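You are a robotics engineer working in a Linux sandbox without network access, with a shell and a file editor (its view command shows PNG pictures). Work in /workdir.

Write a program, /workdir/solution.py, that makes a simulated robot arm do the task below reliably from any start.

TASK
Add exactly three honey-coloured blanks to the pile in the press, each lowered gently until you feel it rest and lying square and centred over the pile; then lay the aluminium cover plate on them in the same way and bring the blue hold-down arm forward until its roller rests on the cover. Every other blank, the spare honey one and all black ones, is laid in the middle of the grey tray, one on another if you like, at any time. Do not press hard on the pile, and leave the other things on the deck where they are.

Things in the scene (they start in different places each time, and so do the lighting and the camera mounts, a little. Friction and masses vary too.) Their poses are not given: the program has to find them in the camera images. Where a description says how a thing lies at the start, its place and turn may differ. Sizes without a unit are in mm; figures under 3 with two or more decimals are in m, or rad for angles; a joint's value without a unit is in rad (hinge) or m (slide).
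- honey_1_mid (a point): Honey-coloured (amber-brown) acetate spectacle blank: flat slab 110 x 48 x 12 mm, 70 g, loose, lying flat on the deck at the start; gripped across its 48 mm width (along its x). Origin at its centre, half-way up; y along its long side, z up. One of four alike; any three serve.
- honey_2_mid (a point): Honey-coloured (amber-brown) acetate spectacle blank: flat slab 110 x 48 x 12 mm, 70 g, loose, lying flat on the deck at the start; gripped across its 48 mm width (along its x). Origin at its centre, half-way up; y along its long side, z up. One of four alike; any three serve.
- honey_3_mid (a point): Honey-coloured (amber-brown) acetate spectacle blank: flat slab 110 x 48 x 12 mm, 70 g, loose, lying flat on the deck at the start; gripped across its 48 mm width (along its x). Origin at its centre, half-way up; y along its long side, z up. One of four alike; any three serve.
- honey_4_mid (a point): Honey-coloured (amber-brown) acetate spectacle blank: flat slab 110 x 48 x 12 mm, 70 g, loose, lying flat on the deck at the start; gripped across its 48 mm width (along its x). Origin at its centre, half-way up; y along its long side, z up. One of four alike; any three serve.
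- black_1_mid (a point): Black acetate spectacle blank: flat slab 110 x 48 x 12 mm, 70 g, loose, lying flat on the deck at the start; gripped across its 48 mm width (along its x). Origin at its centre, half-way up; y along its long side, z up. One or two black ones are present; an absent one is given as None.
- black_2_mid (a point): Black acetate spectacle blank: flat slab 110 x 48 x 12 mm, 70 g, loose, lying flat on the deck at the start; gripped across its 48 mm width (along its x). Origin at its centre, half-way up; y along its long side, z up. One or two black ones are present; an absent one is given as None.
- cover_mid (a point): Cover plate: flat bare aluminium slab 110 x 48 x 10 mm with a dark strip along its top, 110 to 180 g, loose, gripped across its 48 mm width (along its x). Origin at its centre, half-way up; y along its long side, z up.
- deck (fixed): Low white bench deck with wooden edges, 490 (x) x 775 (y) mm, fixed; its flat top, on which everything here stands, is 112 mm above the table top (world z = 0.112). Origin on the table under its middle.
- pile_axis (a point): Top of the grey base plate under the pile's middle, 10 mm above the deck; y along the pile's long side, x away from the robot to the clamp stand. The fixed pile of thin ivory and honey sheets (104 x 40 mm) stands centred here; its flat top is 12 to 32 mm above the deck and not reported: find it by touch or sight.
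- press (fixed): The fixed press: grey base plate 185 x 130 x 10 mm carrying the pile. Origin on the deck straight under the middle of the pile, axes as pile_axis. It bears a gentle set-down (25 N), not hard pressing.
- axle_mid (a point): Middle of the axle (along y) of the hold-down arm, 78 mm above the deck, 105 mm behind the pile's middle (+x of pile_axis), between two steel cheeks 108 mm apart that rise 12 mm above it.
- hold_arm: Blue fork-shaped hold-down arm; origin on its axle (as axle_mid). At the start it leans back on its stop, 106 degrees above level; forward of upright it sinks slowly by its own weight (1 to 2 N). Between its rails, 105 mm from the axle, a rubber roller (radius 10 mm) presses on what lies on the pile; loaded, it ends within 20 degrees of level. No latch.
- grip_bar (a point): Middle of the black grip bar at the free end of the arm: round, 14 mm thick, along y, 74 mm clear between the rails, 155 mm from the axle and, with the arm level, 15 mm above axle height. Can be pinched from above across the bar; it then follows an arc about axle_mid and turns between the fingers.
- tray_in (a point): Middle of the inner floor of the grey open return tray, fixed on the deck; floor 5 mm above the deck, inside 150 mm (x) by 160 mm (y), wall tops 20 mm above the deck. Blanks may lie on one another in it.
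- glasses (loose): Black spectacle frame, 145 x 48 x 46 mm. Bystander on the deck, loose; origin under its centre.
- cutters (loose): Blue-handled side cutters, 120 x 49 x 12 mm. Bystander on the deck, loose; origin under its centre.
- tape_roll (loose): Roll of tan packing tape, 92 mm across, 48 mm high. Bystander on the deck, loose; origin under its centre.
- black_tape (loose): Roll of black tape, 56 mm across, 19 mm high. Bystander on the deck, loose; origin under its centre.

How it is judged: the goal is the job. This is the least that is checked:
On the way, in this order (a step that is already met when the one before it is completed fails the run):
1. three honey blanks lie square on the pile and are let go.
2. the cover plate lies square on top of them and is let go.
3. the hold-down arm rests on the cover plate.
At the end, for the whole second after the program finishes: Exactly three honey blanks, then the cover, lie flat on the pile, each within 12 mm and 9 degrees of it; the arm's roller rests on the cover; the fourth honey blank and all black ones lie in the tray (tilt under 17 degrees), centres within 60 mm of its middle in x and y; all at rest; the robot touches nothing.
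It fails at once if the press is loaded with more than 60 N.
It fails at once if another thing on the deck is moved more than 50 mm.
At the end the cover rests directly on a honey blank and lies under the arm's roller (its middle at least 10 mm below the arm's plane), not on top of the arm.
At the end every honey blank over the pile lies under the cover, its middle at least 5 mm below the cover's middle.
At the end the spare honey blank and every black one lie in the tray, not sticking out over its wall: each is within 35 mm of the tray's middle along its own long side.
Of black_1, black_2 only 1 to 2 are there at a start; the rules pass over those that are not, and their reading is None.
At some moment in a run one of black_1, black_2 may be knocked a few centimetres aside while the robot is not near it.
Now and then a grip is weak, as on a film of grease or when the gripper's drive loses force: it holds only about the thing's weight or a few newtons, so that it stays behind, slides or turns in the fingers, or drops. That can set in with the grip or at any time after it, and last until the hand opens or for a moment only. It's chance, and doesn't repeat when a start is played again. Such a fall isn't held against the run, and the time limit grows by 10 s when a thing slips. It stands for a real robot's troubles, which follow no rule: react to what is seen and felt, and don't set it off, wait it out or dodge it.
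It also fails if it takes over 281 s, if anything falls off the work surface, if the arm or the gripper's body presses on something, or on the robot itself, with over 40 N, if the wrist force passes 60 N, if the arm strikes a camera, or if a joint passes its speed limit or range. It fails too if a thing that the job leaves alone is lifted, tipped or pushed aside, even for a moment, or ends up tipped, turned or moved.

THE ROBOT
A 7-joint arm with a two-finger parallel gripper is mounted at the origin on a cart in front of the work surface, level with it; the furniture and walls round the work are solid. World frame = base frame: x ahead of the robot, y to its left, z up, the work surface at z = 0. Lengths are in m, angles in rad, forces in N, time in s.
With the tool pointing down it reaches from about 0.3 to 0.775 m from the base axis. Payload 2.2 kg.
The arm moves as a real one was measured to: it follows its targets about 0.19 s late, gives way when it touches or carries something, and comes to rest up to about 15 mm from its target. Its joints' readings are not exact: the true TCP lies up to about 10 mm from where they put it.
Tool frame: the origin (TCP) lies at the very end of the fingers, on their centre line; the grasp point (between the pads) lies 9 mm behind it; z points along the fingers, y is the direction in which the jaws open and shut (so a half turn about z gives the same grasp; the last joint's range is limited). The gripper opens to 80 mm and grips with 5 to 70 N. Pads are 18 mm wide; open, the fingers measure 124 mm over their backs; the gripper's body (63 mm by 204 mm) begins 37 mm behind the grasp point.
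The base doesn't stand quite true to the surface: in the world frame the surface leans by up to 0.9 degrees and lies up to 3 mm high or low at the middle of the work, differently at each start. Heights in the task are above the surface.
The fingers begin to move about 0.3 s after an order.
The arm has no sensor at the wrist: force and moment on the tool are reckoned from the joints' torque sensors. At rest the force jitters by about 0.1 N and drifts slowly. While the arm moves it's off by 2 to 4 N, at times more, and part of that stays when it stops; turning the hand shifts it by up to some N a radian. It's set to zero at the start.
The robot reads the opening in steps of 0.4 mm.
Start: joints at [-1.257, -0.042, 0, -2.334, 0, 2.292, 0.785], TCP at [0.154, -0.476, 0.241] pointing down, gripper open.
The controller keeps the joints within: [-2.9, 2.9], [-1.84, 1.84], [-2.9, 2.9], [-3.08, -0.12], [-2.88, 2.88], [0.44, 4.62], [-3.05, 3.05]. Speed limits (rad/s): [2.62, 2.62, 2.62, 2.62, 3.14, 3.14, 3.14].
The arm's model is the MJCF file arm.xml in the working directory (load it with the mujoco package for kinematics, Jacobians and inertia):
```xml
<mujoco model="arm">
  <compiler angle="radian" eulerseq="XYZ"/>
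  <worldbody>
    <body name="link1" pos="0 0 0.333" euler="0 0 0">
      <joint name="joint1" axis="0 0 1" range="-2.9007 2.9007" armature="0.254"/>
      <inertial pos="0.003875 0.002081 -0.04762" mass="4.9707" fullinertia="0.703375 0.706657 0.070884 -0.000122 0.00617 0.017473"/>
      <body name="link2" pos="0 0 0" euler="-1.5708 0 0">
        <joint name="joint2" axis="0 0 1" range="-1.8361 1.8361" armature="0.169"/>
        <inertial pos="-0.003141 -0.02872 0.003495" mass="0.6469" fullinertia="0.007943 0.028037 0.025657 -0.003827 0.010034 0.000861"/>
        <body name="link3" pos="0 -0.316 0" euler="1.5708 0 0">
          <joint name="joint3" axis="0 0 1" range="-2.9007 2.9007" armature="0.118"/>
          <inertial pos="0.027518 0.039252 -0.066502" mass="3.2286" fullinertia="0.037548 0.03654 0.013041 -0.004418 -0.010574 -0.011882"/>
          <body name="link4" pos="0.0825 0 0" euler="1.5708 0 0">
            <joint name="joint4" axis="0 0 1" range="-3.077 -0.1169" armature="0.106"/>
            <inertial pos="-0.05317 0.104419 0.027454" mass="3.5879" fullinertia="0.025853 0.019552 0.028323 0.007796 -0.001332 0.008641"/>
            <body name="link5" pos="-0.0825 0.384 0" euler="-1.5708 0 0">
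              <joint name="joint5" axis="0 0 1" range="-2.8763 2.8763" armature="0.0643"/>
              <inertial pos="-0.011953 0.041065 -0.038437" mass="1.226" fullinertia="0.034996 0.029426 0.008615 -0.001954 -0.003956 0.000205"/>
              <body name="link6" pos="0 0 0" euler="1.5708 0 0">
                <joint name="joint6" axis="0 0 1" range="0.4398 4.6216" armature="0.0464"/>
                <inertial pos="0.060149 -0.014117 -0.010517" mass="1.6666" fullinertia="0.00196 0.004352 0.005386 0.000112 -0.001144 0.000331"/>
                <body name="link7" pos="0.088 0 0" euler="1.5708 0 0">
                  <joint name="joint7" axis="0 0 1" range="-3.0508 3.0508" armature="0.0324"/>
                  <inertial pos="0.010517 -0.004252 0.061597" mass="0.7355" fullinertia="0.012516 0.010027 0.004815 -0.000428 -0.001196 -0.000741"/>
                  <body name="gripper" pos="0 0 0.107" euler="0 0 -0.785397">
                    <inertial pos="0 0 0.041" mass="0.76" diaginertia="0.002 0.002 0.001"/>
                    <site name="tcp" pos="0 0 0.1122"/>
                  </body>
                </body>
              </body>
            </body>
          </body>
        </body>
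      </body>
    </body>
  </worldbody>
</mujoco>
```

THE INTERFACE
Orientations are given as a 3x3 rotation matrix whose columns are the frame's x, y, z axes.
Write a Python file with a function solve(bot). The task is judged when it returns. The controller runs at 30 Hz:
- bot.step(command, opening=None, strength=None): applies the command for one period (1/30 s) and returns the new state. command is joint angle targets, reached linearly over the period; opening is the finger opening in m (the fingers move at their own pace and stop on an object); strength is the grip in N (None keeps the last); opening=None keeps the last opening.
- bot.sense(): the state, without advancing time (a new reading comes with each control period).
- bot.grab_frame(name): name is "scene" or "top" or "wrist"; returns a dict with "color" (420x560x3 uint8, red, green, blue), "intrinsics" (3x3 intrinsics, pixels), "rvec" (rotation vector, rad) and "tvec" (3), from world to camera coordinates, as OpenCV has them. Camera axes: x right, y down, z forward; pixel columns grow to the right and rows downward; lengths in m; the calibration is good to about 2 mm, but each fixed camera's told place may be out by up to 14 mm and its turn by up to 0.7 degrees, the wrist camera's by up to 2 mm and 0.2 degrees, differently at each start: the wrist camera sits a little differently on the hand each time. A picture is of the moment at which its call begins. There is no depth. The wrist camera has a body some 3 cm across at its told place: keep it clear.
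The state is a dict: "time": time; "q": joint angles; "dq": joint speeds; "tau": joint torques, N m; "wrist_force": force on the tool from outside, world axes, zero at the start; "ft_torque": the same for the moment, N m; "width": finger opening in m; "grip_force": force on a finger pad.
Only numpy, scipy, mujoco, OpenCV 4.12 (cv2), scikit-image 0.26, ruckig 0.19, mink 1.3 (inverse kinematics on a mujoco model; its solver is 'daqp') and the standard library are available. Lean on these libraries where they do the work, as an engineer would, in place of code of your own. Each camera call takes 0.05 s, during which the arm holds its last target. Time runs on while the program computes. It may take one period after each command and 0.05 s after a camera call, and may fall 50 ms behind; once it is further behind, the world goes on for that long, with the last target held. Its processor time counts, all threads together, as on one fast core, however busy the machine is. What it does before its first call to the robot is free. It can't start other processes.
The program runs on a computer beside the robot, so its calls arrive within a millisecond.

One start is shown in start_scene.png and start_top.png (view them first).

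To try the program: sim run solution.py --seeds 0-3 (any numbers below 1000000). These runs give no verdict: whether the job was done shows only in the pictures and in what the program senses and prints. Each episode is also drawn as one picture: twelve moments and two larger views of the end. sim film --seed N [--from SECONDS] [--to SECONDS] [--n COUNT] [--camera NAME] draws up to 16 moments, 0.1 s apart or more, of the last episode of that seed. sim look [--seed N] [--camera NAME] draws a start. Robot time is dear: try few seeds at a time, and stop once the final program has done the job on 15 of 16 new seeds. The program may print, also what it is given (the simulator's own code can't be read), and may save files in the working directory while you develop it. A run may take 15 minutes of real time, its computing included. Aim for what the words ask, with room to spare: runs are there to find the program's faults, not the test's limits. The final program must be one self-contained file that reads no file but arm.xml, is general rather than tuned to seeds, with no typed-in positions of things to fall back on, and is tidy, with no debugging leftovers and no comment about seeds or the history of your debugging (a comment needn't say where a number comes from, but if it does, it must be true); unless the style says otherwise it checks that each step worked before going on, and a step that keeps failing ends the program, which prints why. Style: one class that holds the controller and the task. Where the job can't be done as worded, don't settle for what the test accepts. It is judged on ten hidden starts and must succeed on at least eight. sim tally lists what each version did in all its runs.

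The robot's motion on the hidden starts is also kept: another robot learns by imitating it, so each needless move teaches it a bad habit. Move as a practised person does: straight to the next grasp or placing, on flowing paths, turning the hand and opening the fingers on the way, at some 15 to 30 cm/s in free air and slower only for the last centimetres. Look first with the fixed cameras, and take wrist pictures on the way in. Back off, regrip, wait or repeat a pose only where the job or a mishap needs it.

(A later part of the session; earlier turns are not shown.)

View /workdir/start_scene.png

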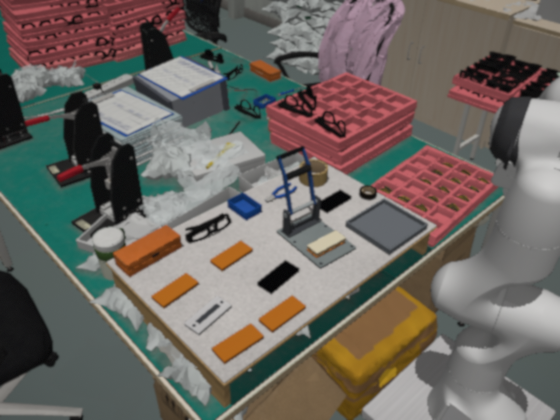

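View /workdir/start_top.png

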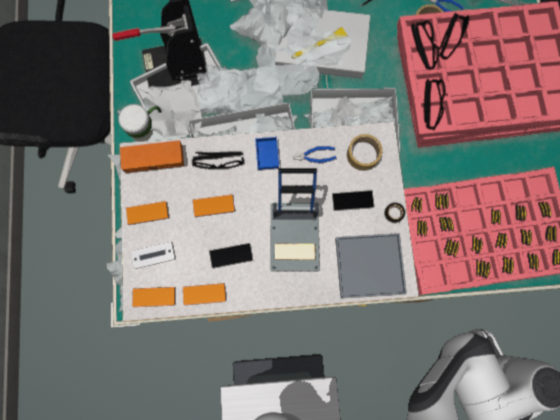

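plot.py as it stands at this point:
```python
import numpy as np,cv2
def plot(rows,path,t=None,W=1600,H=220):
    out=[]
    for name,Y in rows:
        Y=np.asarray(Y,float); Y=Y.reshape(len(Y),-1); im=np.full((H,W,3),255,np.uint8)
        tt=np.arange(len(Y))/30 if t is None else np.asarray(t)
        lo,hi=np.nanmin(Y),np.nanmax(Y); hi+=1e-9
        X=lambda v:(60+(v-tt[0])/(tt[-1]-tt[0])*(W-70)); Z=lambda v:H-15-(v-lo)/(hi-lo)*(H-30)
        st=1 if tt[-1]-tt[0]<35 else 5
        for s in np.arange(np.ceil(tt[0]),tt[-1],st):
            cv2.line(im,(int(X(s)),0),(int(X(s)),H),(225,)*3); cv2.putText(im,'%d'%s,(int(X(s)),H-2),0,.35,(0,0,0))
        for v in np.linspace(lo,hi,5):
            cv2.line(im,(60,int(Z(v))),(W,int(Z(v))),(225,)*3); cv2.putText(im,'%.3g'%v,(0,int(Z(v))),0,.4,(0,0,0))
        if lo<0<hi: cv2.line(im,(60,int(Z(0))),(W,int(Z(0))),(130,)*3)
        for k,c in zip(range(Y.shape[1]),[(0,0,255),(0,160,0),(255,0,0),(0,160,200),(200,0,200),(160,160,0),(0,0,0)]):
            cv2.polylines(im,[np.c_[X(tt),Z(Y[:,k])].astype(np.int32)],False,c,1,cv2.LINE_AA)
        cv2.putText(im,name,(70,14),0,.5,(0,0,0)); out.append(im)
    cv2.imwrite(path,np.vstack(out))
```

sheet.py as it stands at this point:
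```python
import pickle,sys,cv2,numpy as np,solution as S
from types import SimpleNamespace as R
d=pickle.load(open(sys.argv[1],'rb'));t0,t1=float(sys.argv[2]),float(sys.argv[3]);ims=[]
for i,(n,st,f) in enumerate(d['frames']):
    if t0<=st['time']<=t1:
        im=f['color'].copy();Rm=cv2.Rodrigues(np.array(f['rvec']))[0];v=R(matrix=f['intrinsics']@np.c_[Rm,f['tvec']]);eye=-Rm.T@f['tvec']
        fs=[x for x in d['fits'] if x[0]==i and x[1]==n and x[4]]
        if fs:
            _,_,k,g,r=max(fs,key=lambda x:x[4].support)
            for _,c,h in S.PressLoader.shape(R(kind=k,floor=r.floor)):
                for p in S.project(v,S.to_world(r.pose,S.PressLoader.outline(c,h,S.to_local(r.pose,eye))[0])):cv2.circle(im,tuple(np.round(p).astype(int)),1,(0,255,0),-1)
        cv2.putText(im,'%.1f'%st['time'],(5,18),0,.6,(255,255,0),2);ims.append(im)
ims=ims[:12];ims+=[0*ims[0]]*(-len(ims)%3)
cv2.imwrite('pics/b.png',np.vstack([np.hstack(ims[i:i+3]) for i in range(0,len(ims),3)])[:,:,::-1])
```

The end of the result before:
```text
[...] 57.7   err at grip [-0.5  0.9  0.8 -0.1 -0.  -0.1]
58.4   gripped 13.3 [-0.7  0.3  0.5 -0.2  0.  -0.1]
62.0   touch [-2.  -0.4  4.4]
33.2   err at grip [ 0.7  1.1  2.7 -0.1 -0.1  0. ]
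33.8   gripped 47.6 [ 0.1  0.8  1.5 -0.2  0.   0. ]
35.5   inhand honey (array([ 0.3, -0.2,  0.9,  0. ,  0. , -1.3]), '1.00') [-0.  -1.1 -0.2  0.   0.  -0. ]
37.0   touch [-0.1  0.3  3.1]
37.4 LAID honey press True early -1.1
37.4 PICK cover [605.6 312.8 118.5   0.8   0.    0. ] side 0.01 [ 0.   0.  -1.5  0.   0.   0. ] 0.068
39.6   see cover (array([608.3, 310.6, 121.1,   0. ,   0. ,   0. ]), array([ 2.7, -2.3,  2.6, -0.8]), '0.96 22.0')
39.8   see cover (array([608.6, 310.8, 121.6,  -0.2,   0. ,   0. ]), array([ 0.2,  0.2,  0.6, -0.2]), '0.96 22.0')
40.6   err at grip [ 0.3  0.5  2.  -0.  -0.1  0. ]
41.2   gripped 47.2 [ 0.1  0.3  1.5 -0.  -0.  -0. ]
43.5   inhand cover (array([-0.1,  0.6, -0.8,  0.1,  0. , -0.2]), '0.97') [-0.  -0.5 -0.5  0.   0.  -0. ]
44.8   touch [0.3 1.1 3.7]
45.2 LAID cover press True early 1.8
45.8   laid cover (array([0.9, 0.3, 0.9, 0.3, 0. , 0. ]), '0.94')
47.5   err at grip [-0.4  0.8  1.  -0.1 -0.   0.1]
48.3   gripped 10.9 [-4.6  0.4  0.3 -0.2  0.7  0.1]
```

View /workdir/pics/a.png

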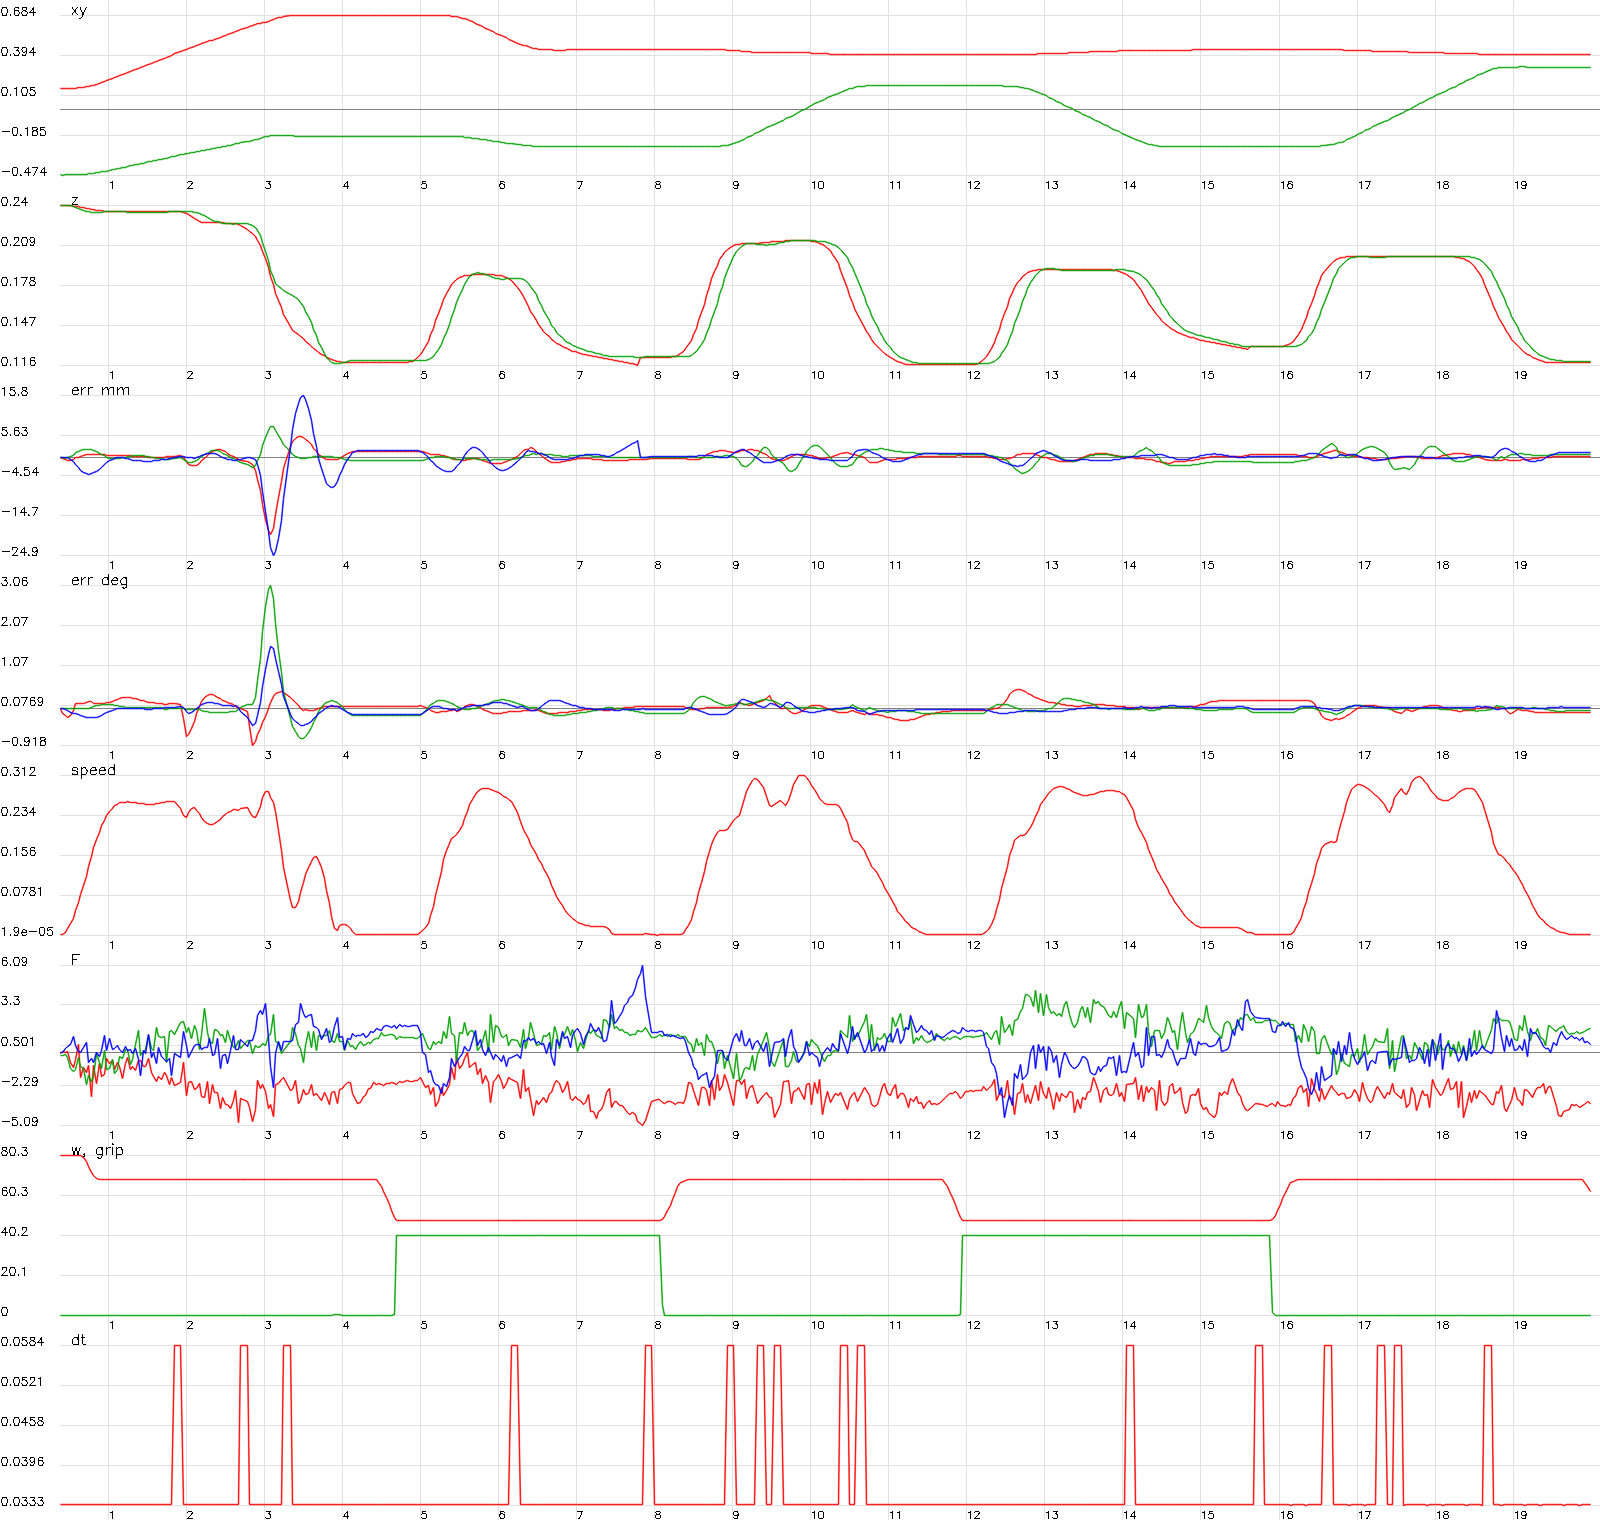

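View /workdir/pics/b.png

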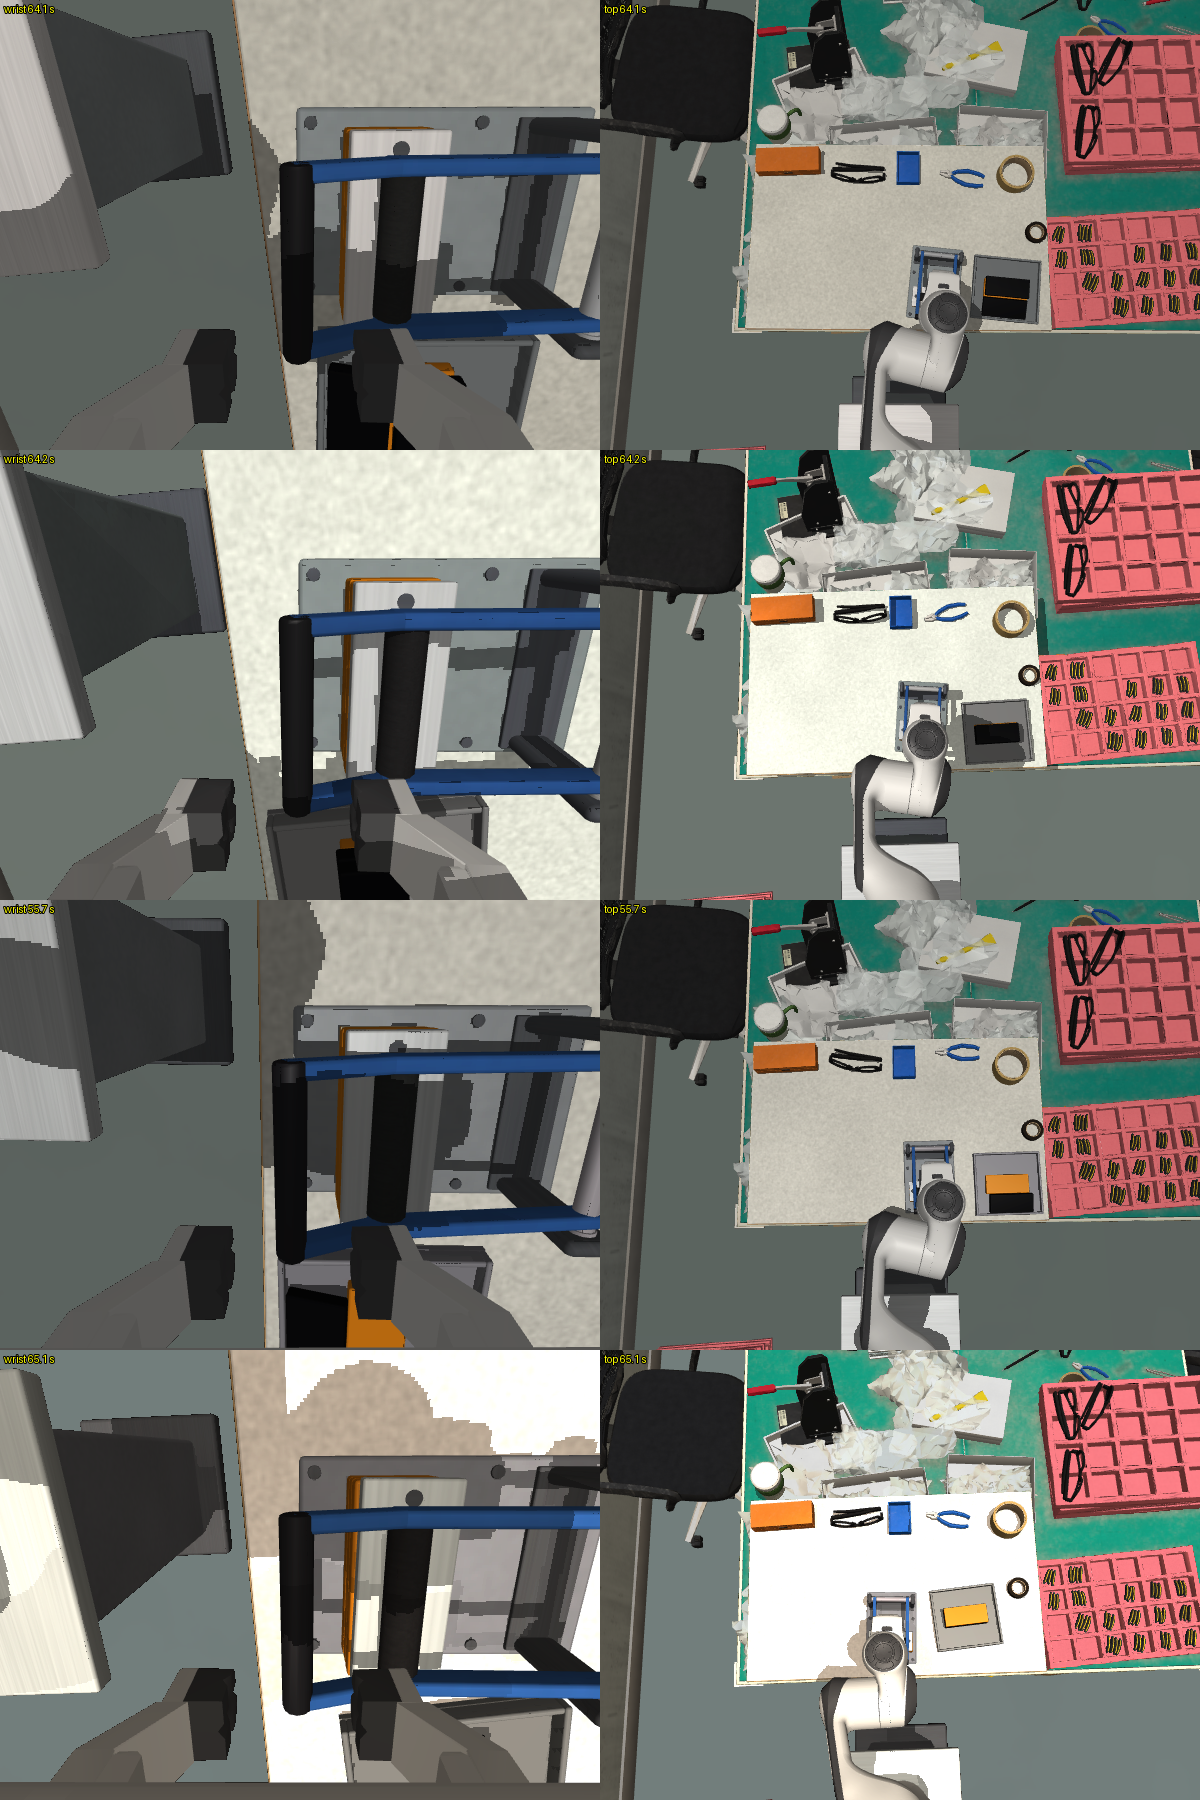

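```bash
cd /workdir; sim film --seed 0 --from 22 --to 62 --n 16 --camera top; sim film --seed 3 --from 6 --to 54 --n 16 --camera top; python - <<'E'
import pickle,numpy as np,solution as S
from plot import plot
np.set_printoptions(precision=3,suppress=True,linewidth=170)
d=pickle.load(open('data/r24904168.pkl','rb'))
c=[x for x in d['cmd'] if 2<x[1]['time']<4.5];t=[x[1]['time'] for x in c];C=np.array([x[0] for x in c]);Q=np.array([x[1]['q'] for x in c])
plot([('j%d'%(j+1),np.c_[C[:,j],Q[:,j]]) for j in range(7)],'pics/a.png',t,H=150)
d=pickle.load(open('data/r24885807.pkl','rb'))
for l in d['log']:
    if 46.8<l[0]<53 and int(l[0]*30)%4==0: print('%.2f'%l[0],l[3][:3],(l[3]-l[2])[:3]*1e3,l[4]['wrist_force'].round(1),l[4]['width'],round(l[4]['grip_force'],1))
E
grep press data/r24885807.txt
```

View /workdir/pics/a.png

```text
picture: /workdir/pics/part_0_0.png
picture: /workdir/pics/part_1_3.png
46.81 [ 0.548 -0.086  0.367] [-1.032  0.992 -0.12 ] [-2.  -2.4 -0.1] 0.04407 0.0
46.94 [ 0.57  -0.085  0.358] [-1.149  1.802 -0.454] [-1.5 -1.3  0.4] 0.04407 0.0
47.08 [ 0.578 -0.085  0.344] [-0.096  1.564  0.647] [-1.6 -2.5 -0.3] 0.04407 0.0
47.21 [ 0.579 -0.086  0.332] [0.54  0.873 0.8  ] [-2.7 -2.7 -1. ] 0.04407 0.0
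47.34 [ 0.579 -0.086  0.322] [0.154 0.762 0.139] [-3.2 -2.6 -1. ] 0.04407 0.0
47.48 [ 0.579 -0.086  0.317] [-0.29   0.821  0.015] [-3.  -2.1  0. ] 0.04407 0.0
47.61 [ 0.579 -0.086  0.316] [-0.39   0.822  0.447] [-2.4 -2.8 -0.1] 0.04407 0.0
47.74 [ 0.579 -0.086  0.316] [-0.392  0.776  0.604] [-2.3 -3.2  0.1] 0.04407 0.0
47.88 [ 0.578 -0.086  0.316] [-0.406  0.681  0.603] [-2.  -2.7  0.1] 0.0429 0.0
48.01 [ 0.578 -0.086  0.316] [-0.426  0.549  0.607] [-2.1 -2.5 -0.4] 0.03159 0.0
48.14 [ 0.578 -0.086  0.316] [-0.811  0.494  0.506] [-13.1  -2.1   4.1] 0.01833 4.8
48.27 [ 0.574 -0.086  0.315] [-4.59   0.376  0.292] [-1.8 -1.3 -1.5] 0.01092 13.9
48.41 [ 0.574 -0.086  0.315] [-4.594  0.374  0.29 ] [-2.  -1.2 -0.6] 0.01092 13.7
48.54 [ 0.574 -0.086  0.315] [-4.291  0.419  0.207] [-0.2 -1.1 -2.3] 0.01092 13.9
48.67 [ 0.571 -0.086  0.317] [-2.306  0.428 -0.429] [-0.1 -2.1 -2.3] 0.01092 14.0
48.81 [ 0.56  -0.086  0.32 ] [ 0.943  0.573 -1.486] [ 0.9 -1.3 -2.3] 0.01092 13.8
48.94 [ 0.542 -0.086  0.323] [ 2.365  0.776 -2.058] [ 0.9 -1.3 -2.3] 0.00975 12.6
49.08 [ 0.519 -0.087  0.323] [ 1.897  1.005 -2.393] [-0.3 -1.4 -4.1] 0.00819 11.9
49.21 [ 0.495 -0.087  0.318] [ 0.539  0.986 -4.743] [-0.9 -3.1 -1.4] 0.00156 0.0
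49.34 [ 0.473 -0.088  0.314] [ 0.547  0.704 -3.705] [ 0.  -1.  -3.5] 0.00039 1.8
49.48 [ 0.452 -0.088  0.306] [ 0.424  0.631 -3.209] [-0.2 -1.1 -1.8] 0.00039 0.6
49.61 [ 0.433 -0.088  0.294] [ 0.367  0.905 -2.994] [-1.8 -1.7 -0. ] 0.00039 0.0
49.74 [ 0.415 -0.089  0.281] [ 0.021  0.429 -1.891] [ 0.3 -1.5 -2.4] 0.00039 1.3
49.88 [ 0.401 -0.089  0.265] [ 0.198  0.833 -1.937] [-0.8 -2.9 -1.4] 0.00039 0.4
50.01 [ 0.39  -0.089  0.25 ] [ 0.346  1.112 -2.038] [-0.9 -1.8 -0.1] 0.00039 0.6
50.14 [ 0.383 -0.088  0.238] [ 0.615  1.303 -2.013] [-0.6 -1.8 -2.6] 0.00039 0.7
50.27 [ 0.379 -0.088  0.229] [ 0.737  1.455 -2.353] [-1.4 -2.1 -2.5] 0.00039 0.6
50.41 [ 0.377 -0.088  0.222] [ 0.731  1.584 -2.775] [-1.  -2.2 -1.5] 0.00039 0.6
50.54 [ 0.376 -0.088  0.219] [ 0.801  1.684 -2.9  ] [-1.5 -2.5 -1.3] 0.00039 0.6
50.67 [ 0.375 -0.088  0.216] [ 0.9    1.753 -2.831] [-1.3 -2.2 -1.7] 0.00039 0.7
50.81 [ 0.374 -0.088  0.215] [ 0.981  1.797 -2.725] [-2.3 -2.1 -1.7] 0.00039 0.7
50.94 [ 0.374 -0.088  0.213] [ 1.066  1.823 -2.573] [-2.4 -3.6 -1.6] 0.00039 0.7
51.08 [ 0.374 -0.088  0.212] [ 1.131  1.85  -2.495] [-1.1 -2.6 -0.6] 0.00039 0.7
51.21 [ 0.373 -0.088  0.21 ] [ 1.167  1.873 -2.492] [-1.8 -3.4 -1.4] 0.00039 0.7
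51.34 [ 0.373 -0.088  0.209] [ 1.196  1.9   -2.508] [-1.6 -3.2 -2. ] 0.00039 0.6
51.48 [ 0.372 -0.088  0.207] [ 1.226  1.924 -2.508] [-3.1 -2.9 -1.6] 0.00039 0.7
51.61 [ 0.372 -0.088  0.206] [ 1.255  1.958 -2.504] [-2.2 -2.9 -2.9] 0.00039 0.7
51.74 [ 0.372 -0.088  0.204] [ 1.27   2.008 -2.494] [-2.6 -3.1 -1.7] 0.00039 0.6
51.88 [ 0.371 -0.088  0.202] [ 1.271  2.07  -2.489] [-2.3 -3.1 -1.5] 0.00039 0.6
52.01 [ 0.371 -0.088  0.201] [ 1.261  2.134 -2.486] [-2.3 -2.5 -1.6] 0.00039 0.5
52.14 [ 0.371 -0.088  0.199] [ 1.237  2.206 -2.489] [-1.7 -2.8 -1.2] 0.00039 0.5
52.27 [ 0.37  -0.088  0.198] [ 1.221  2.271 -2.457] [-2.  -2.2 -2.4] 0.00039 0.5
52.41 [ 0.37  -0.088  0.197] [ 1.229  2.304 -2.355] [-2.5 -2.9 -1.7] 0.00039 0.5
52.54 [ 0.37  -0.088  0.197] [ 1.26   2.305 -2.16 ] [-2.5 -2.7 -1.4] 0.00039 0.6
52.67 [ 0.37  -0.088  0.197] [ 1.259  2.307 -2.16 ] [-2.7 -2.9 -1.5] 0.00039 0.6
52.81 [ 0.37  -0.088  0.197] [ 1.26   2.305 -2.158] [-1.4 -2.3 -1.5] 0.00663 0.6
52.94 [ 0.37  -0.088  0.197] [ 1.259  2.305 -2.159] [-2.8 -2.4 -0.7] 0.0195 0.2
9.0   see press (array([414.1, -90.2, 106.8,   0.9,   0. ,   0. ]), array([3.6, 1.8, 0.9, 0.2]), '0.68 16.7')
9.2   see press (array([413.8, -87.3,  98.9,   1.1,   0. ,   0. ]), array([-0.3,  2.9, -8. ,  0.2]), '0.78 33.8')
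18.5   see press (array([416.4, -87.4, 104.1,   1. ,   0. ,   0. ]), array([ 2.6, -0. ,  5.2, -0.1]), '0.58 27.3')
18.7   see press (array([416.8, -89.2, 101.2,   0.9,   0. ,   0. ]), array([ 3. , -1.9,  2.3, -0.2]), '0.85 31.5')
24.1 LAID honey press True early 2.6
30.5 LAID honey press True early -0.0
37.4 LAID honey press True early -1.1
45.2 LAID cover press True early 1.8
```

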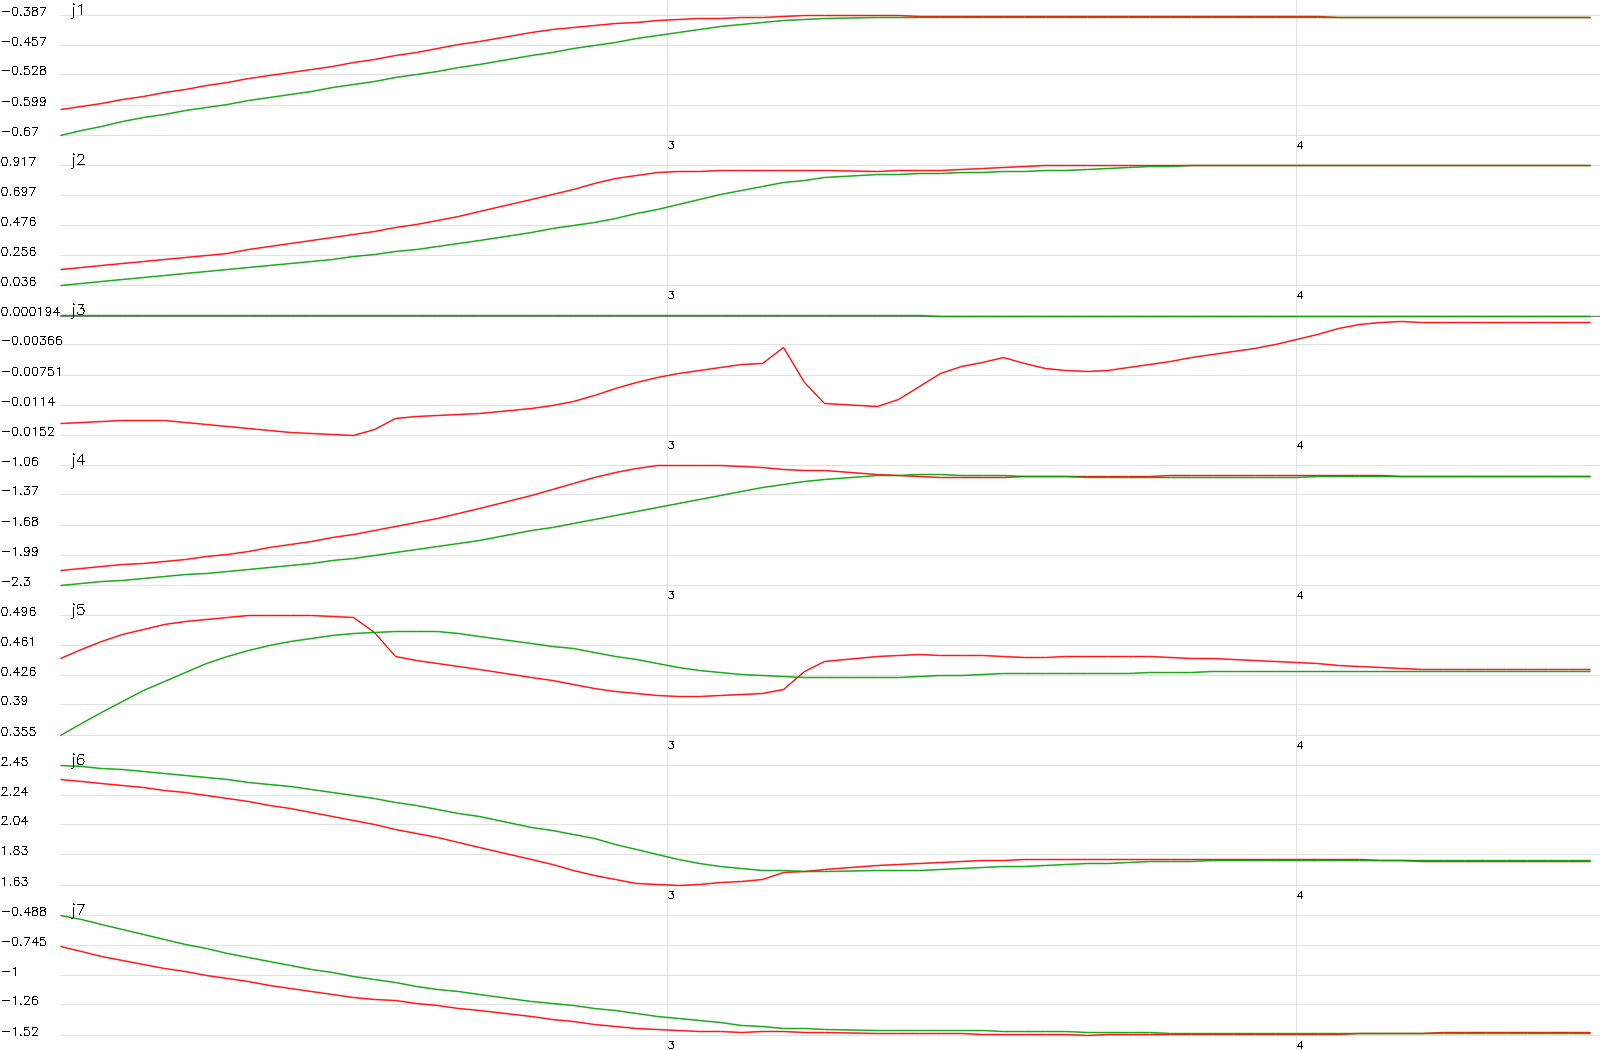

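View /workdir/pics/part_0_0.png

View /workdir/pics/part_1_3.png

```bash
cd /workdir; python sheet.py data/r24885807.pkl 8 19; python - <<'E'
import pickle,numpy as np
np.set_printoptions(precision=2,suppress=True,linewidth=170)
d=pickle.load(open('data/r24904168.pkl','rb'))
for c,s in d['cmd']:
    if 2.6<s['time']<3.3: print('%.2f'%s['time'],s['dq'],c-s['q'],s['tau'])
E
```

View /workdir/pics/b.png

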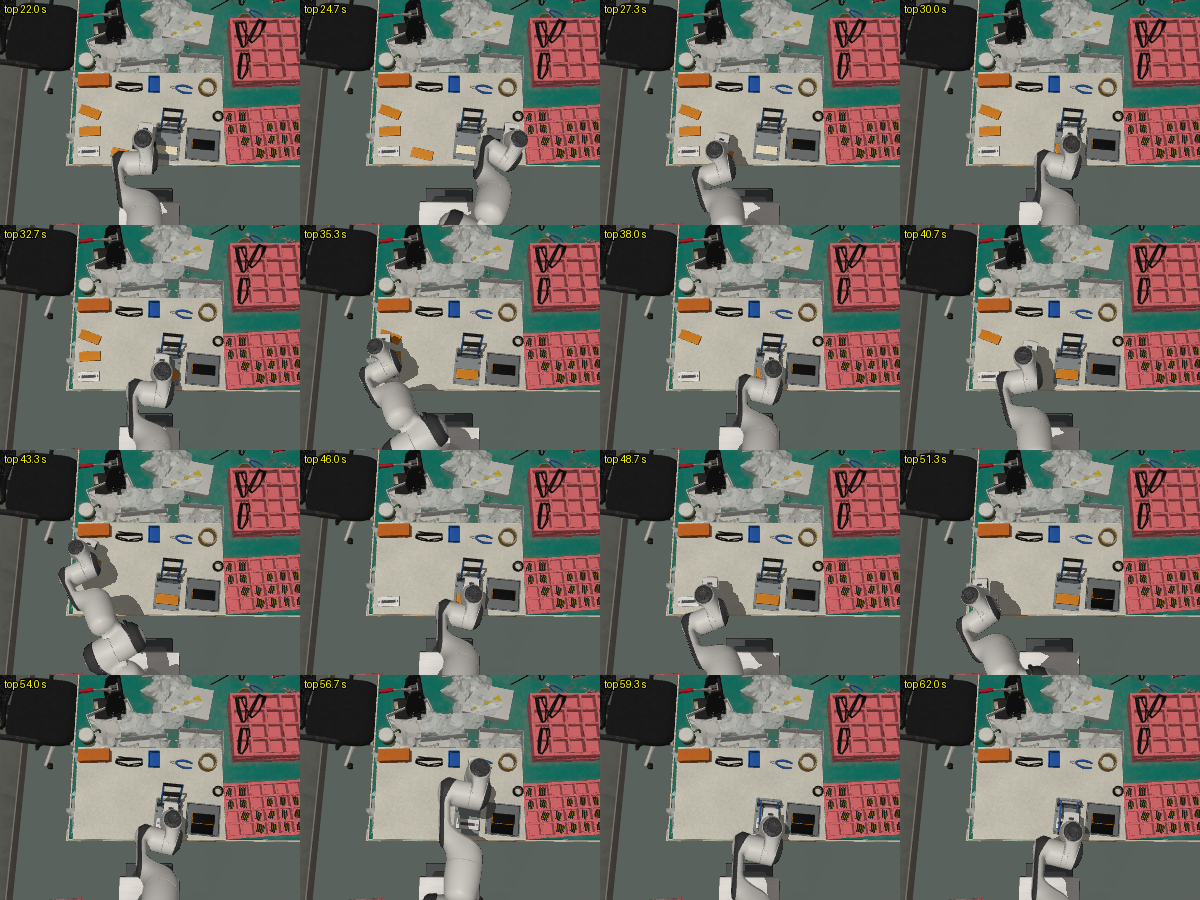

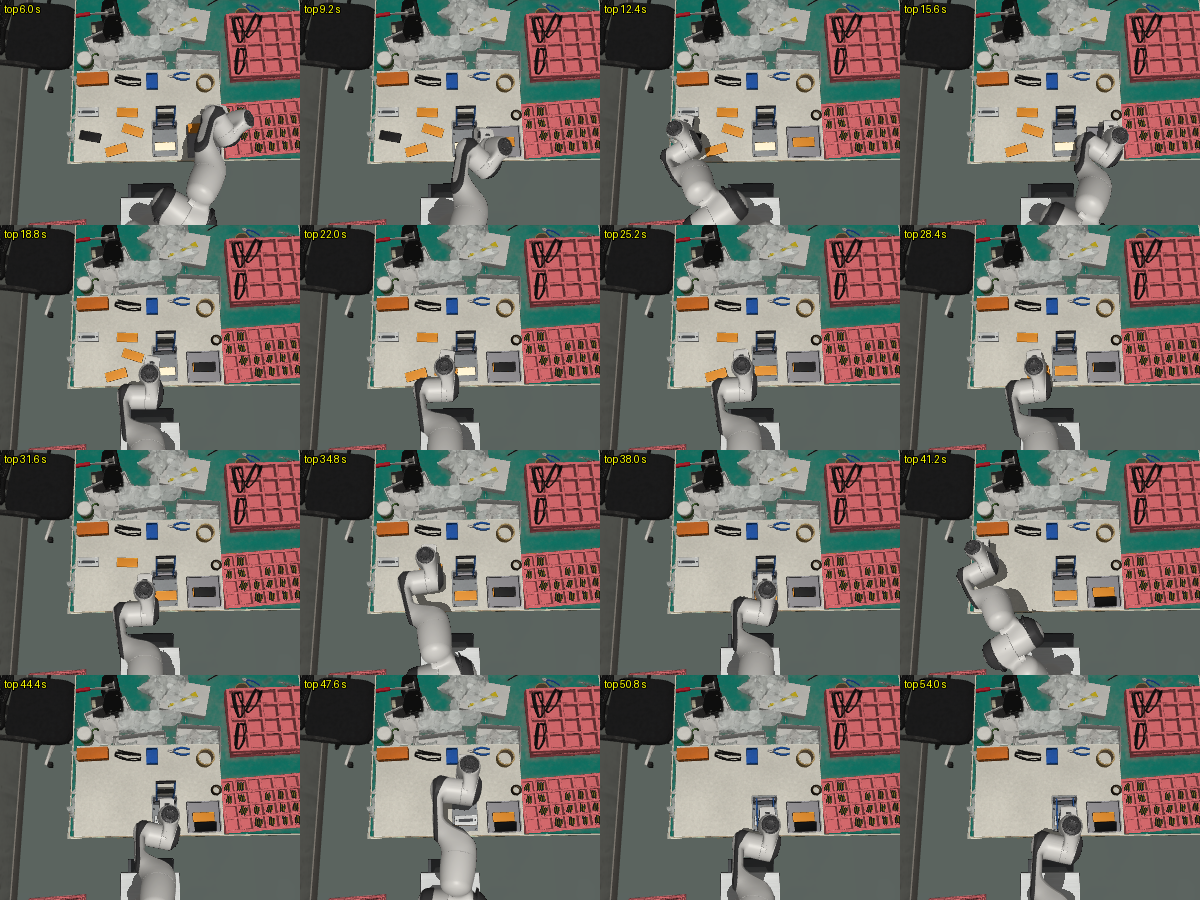

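```text
2.63 [ 0.23  0.63 -0.    0.98 -0.03 -0.76 -0.77] [ 0.05  0.19 -0.01  0.3  -0.04 -0.2  -0.14] [  1.66 -38.25   1.18  24.09  -0.67   1.17  -0.4 ]
2.67 [ 0.24  0.65  0.    1.03 -0.09 -0.79 -0.72] [ 0.05  0.2  -0.01  0.31 -0.04 -0.2  -0.14] [  2.18 -38.7    1.7   24.56  -0.33   1.22  -0.45]
2.70 [ 0.24  0.68  0.    1.08 -0.11 -0.81 -0.7 ] [ 0.05  0.21 -0.01  0.32 -0.04 -0.21 -0.14] [  1.92 -38.83   1.49  23.82  -0.21   1.05  -0.4 ]
2.78 [ 0.25  0.74  0.    1.17 -0.1  -0.82 -0.63] [ 0.05  0.24 -0.01  0.36 -0.04 -0.22 -0.13] [  0.99 -41.01   0.82  23.28  -0.04   1.34  -0.19]
2.82 [ 0.24  0.71  0.    1.08 -0.08 -0.65 -0.45] [ 0.05  0.25 -0.01  0.39 -0.04 -0.23 -0.14] [ -0.13 -42.29   0.08  22.45  -0.09   1.42  -0.2 ]
2.85 [ 0.23  0.74  0.    1.13 -0.12 -0.79 -0.64] [ 0.05  0.27 -0.01  0.41 -0.04 -0.25 -0.14] [  3.35 -39.17   2.89  24.1   -0.1    0.03  -0.85]
2.88 [ 0.24  0.83  0.    1.25 -0.13 -1.06 -0.71] [ 0.05  0.28 -0.01  0.44 -0.04 -0.25 -0.14] [  2.15 -37.39   1.79  21.35  -0.06   0.33  -0.3 ]
2.92 [ 0.24  0.9   0.    1.27 -0.13 -1.11 -0.68] [ 0.04  0.29 -0.01  0.45 -0.04 -0.25 -0.13] [  1.35 -36.6    1.16  19.59  -0.14   0.21  -0.26]
2.95 [ 0.24  0.97  0.    1.27 -0.14 -1.12 -0.65] [ 0.04  0.28 -0.01  0.45 -0.04 -0.23 -0.13] [  0.85 -36.61   0.87  19.13  -0.09   0.25  -0.26]
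2.98 [ 0.23  1.03  0.    1.24 -0.13 -1.07 -0.63] [ 0.03  0.27 -0.01  0.43 -0.04 -0.2  -0.12] [  0.27 -38.69   0.58  19.72  -0.04   0.45  -0.27]
3.02 [ 0.22  1.07  0.    1.23 -0.12 -0.94 -0.61] [ 0.03  0.24 -0.01  0.4  -0.03 -0.17 -0.11] [  0.02 -41.08   0.53  20.48   0.01   0.56  -0.23]
3.05 [ 0.2   1.07 -0.    1.22 -0.1  -0.75 -0.59] [ 0.03  0.21 -0.01  0.36 -0.03 -0.14 -0.09] [ -0.56 -47.42   0.36  23.85   0.26   1.22  -0.25]
3.08 [ 0.18  1.04  0.    1.24 -0.08 -0.52 -0.56] [ 0.02  0.18 -0.01  0.31 -0.03 -0.11 -0.08] [ -0.9  -53.43   0.37  26.51   0.42   1.52  -0.28]
3.12 [ 0.16  0.96 -0.    1.26 -0.04 -0.29 -0.51] [ 0.02  0.15 -0.01  0.26 -0.02 -0.08 -0.06] [ -2.04 -58.76  -0.24  29.06   0.54   1.91  -0.16]
3.15 [ 0.13  0.84 -0.    1.19 -0.03 -0.17 -0.4 ] [ 0.01  0.12 -0.01  0.21 -0.02 -0.07 -0.04] [ -1.46 -56.52   0.16  25.35   0.34   0.92  -0.08]
3.18 [ 0.1   0.68  0.    1.02 -0.02 -0.12 -0.27] [ 0.01  0.09 -0.    0.15 -0.02 -0.01 -0.03] [ -1.43 -55.09   0.14  23.75   0.29   0.75  -0.09]
3.22 [ 0.08  0.53 -0.    0.8  -0.02 -0.07 -0.17] [ 0.01  0.07 -0.01  0.12  0.01 -0.   -0.03] [ -1.03 -54.71   0.45  23.47   0.3    0.72  -0.18]
3.25 [ 0.05  0.4  -0.    0.59 -0.   -0.01 -0.11] [ 0.01  0.06 -0.01  0.09  0.02  0.01 -0.02] [ -1.4  -53.59   0.15  23.12   0.37   2.15  -0.18]
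```

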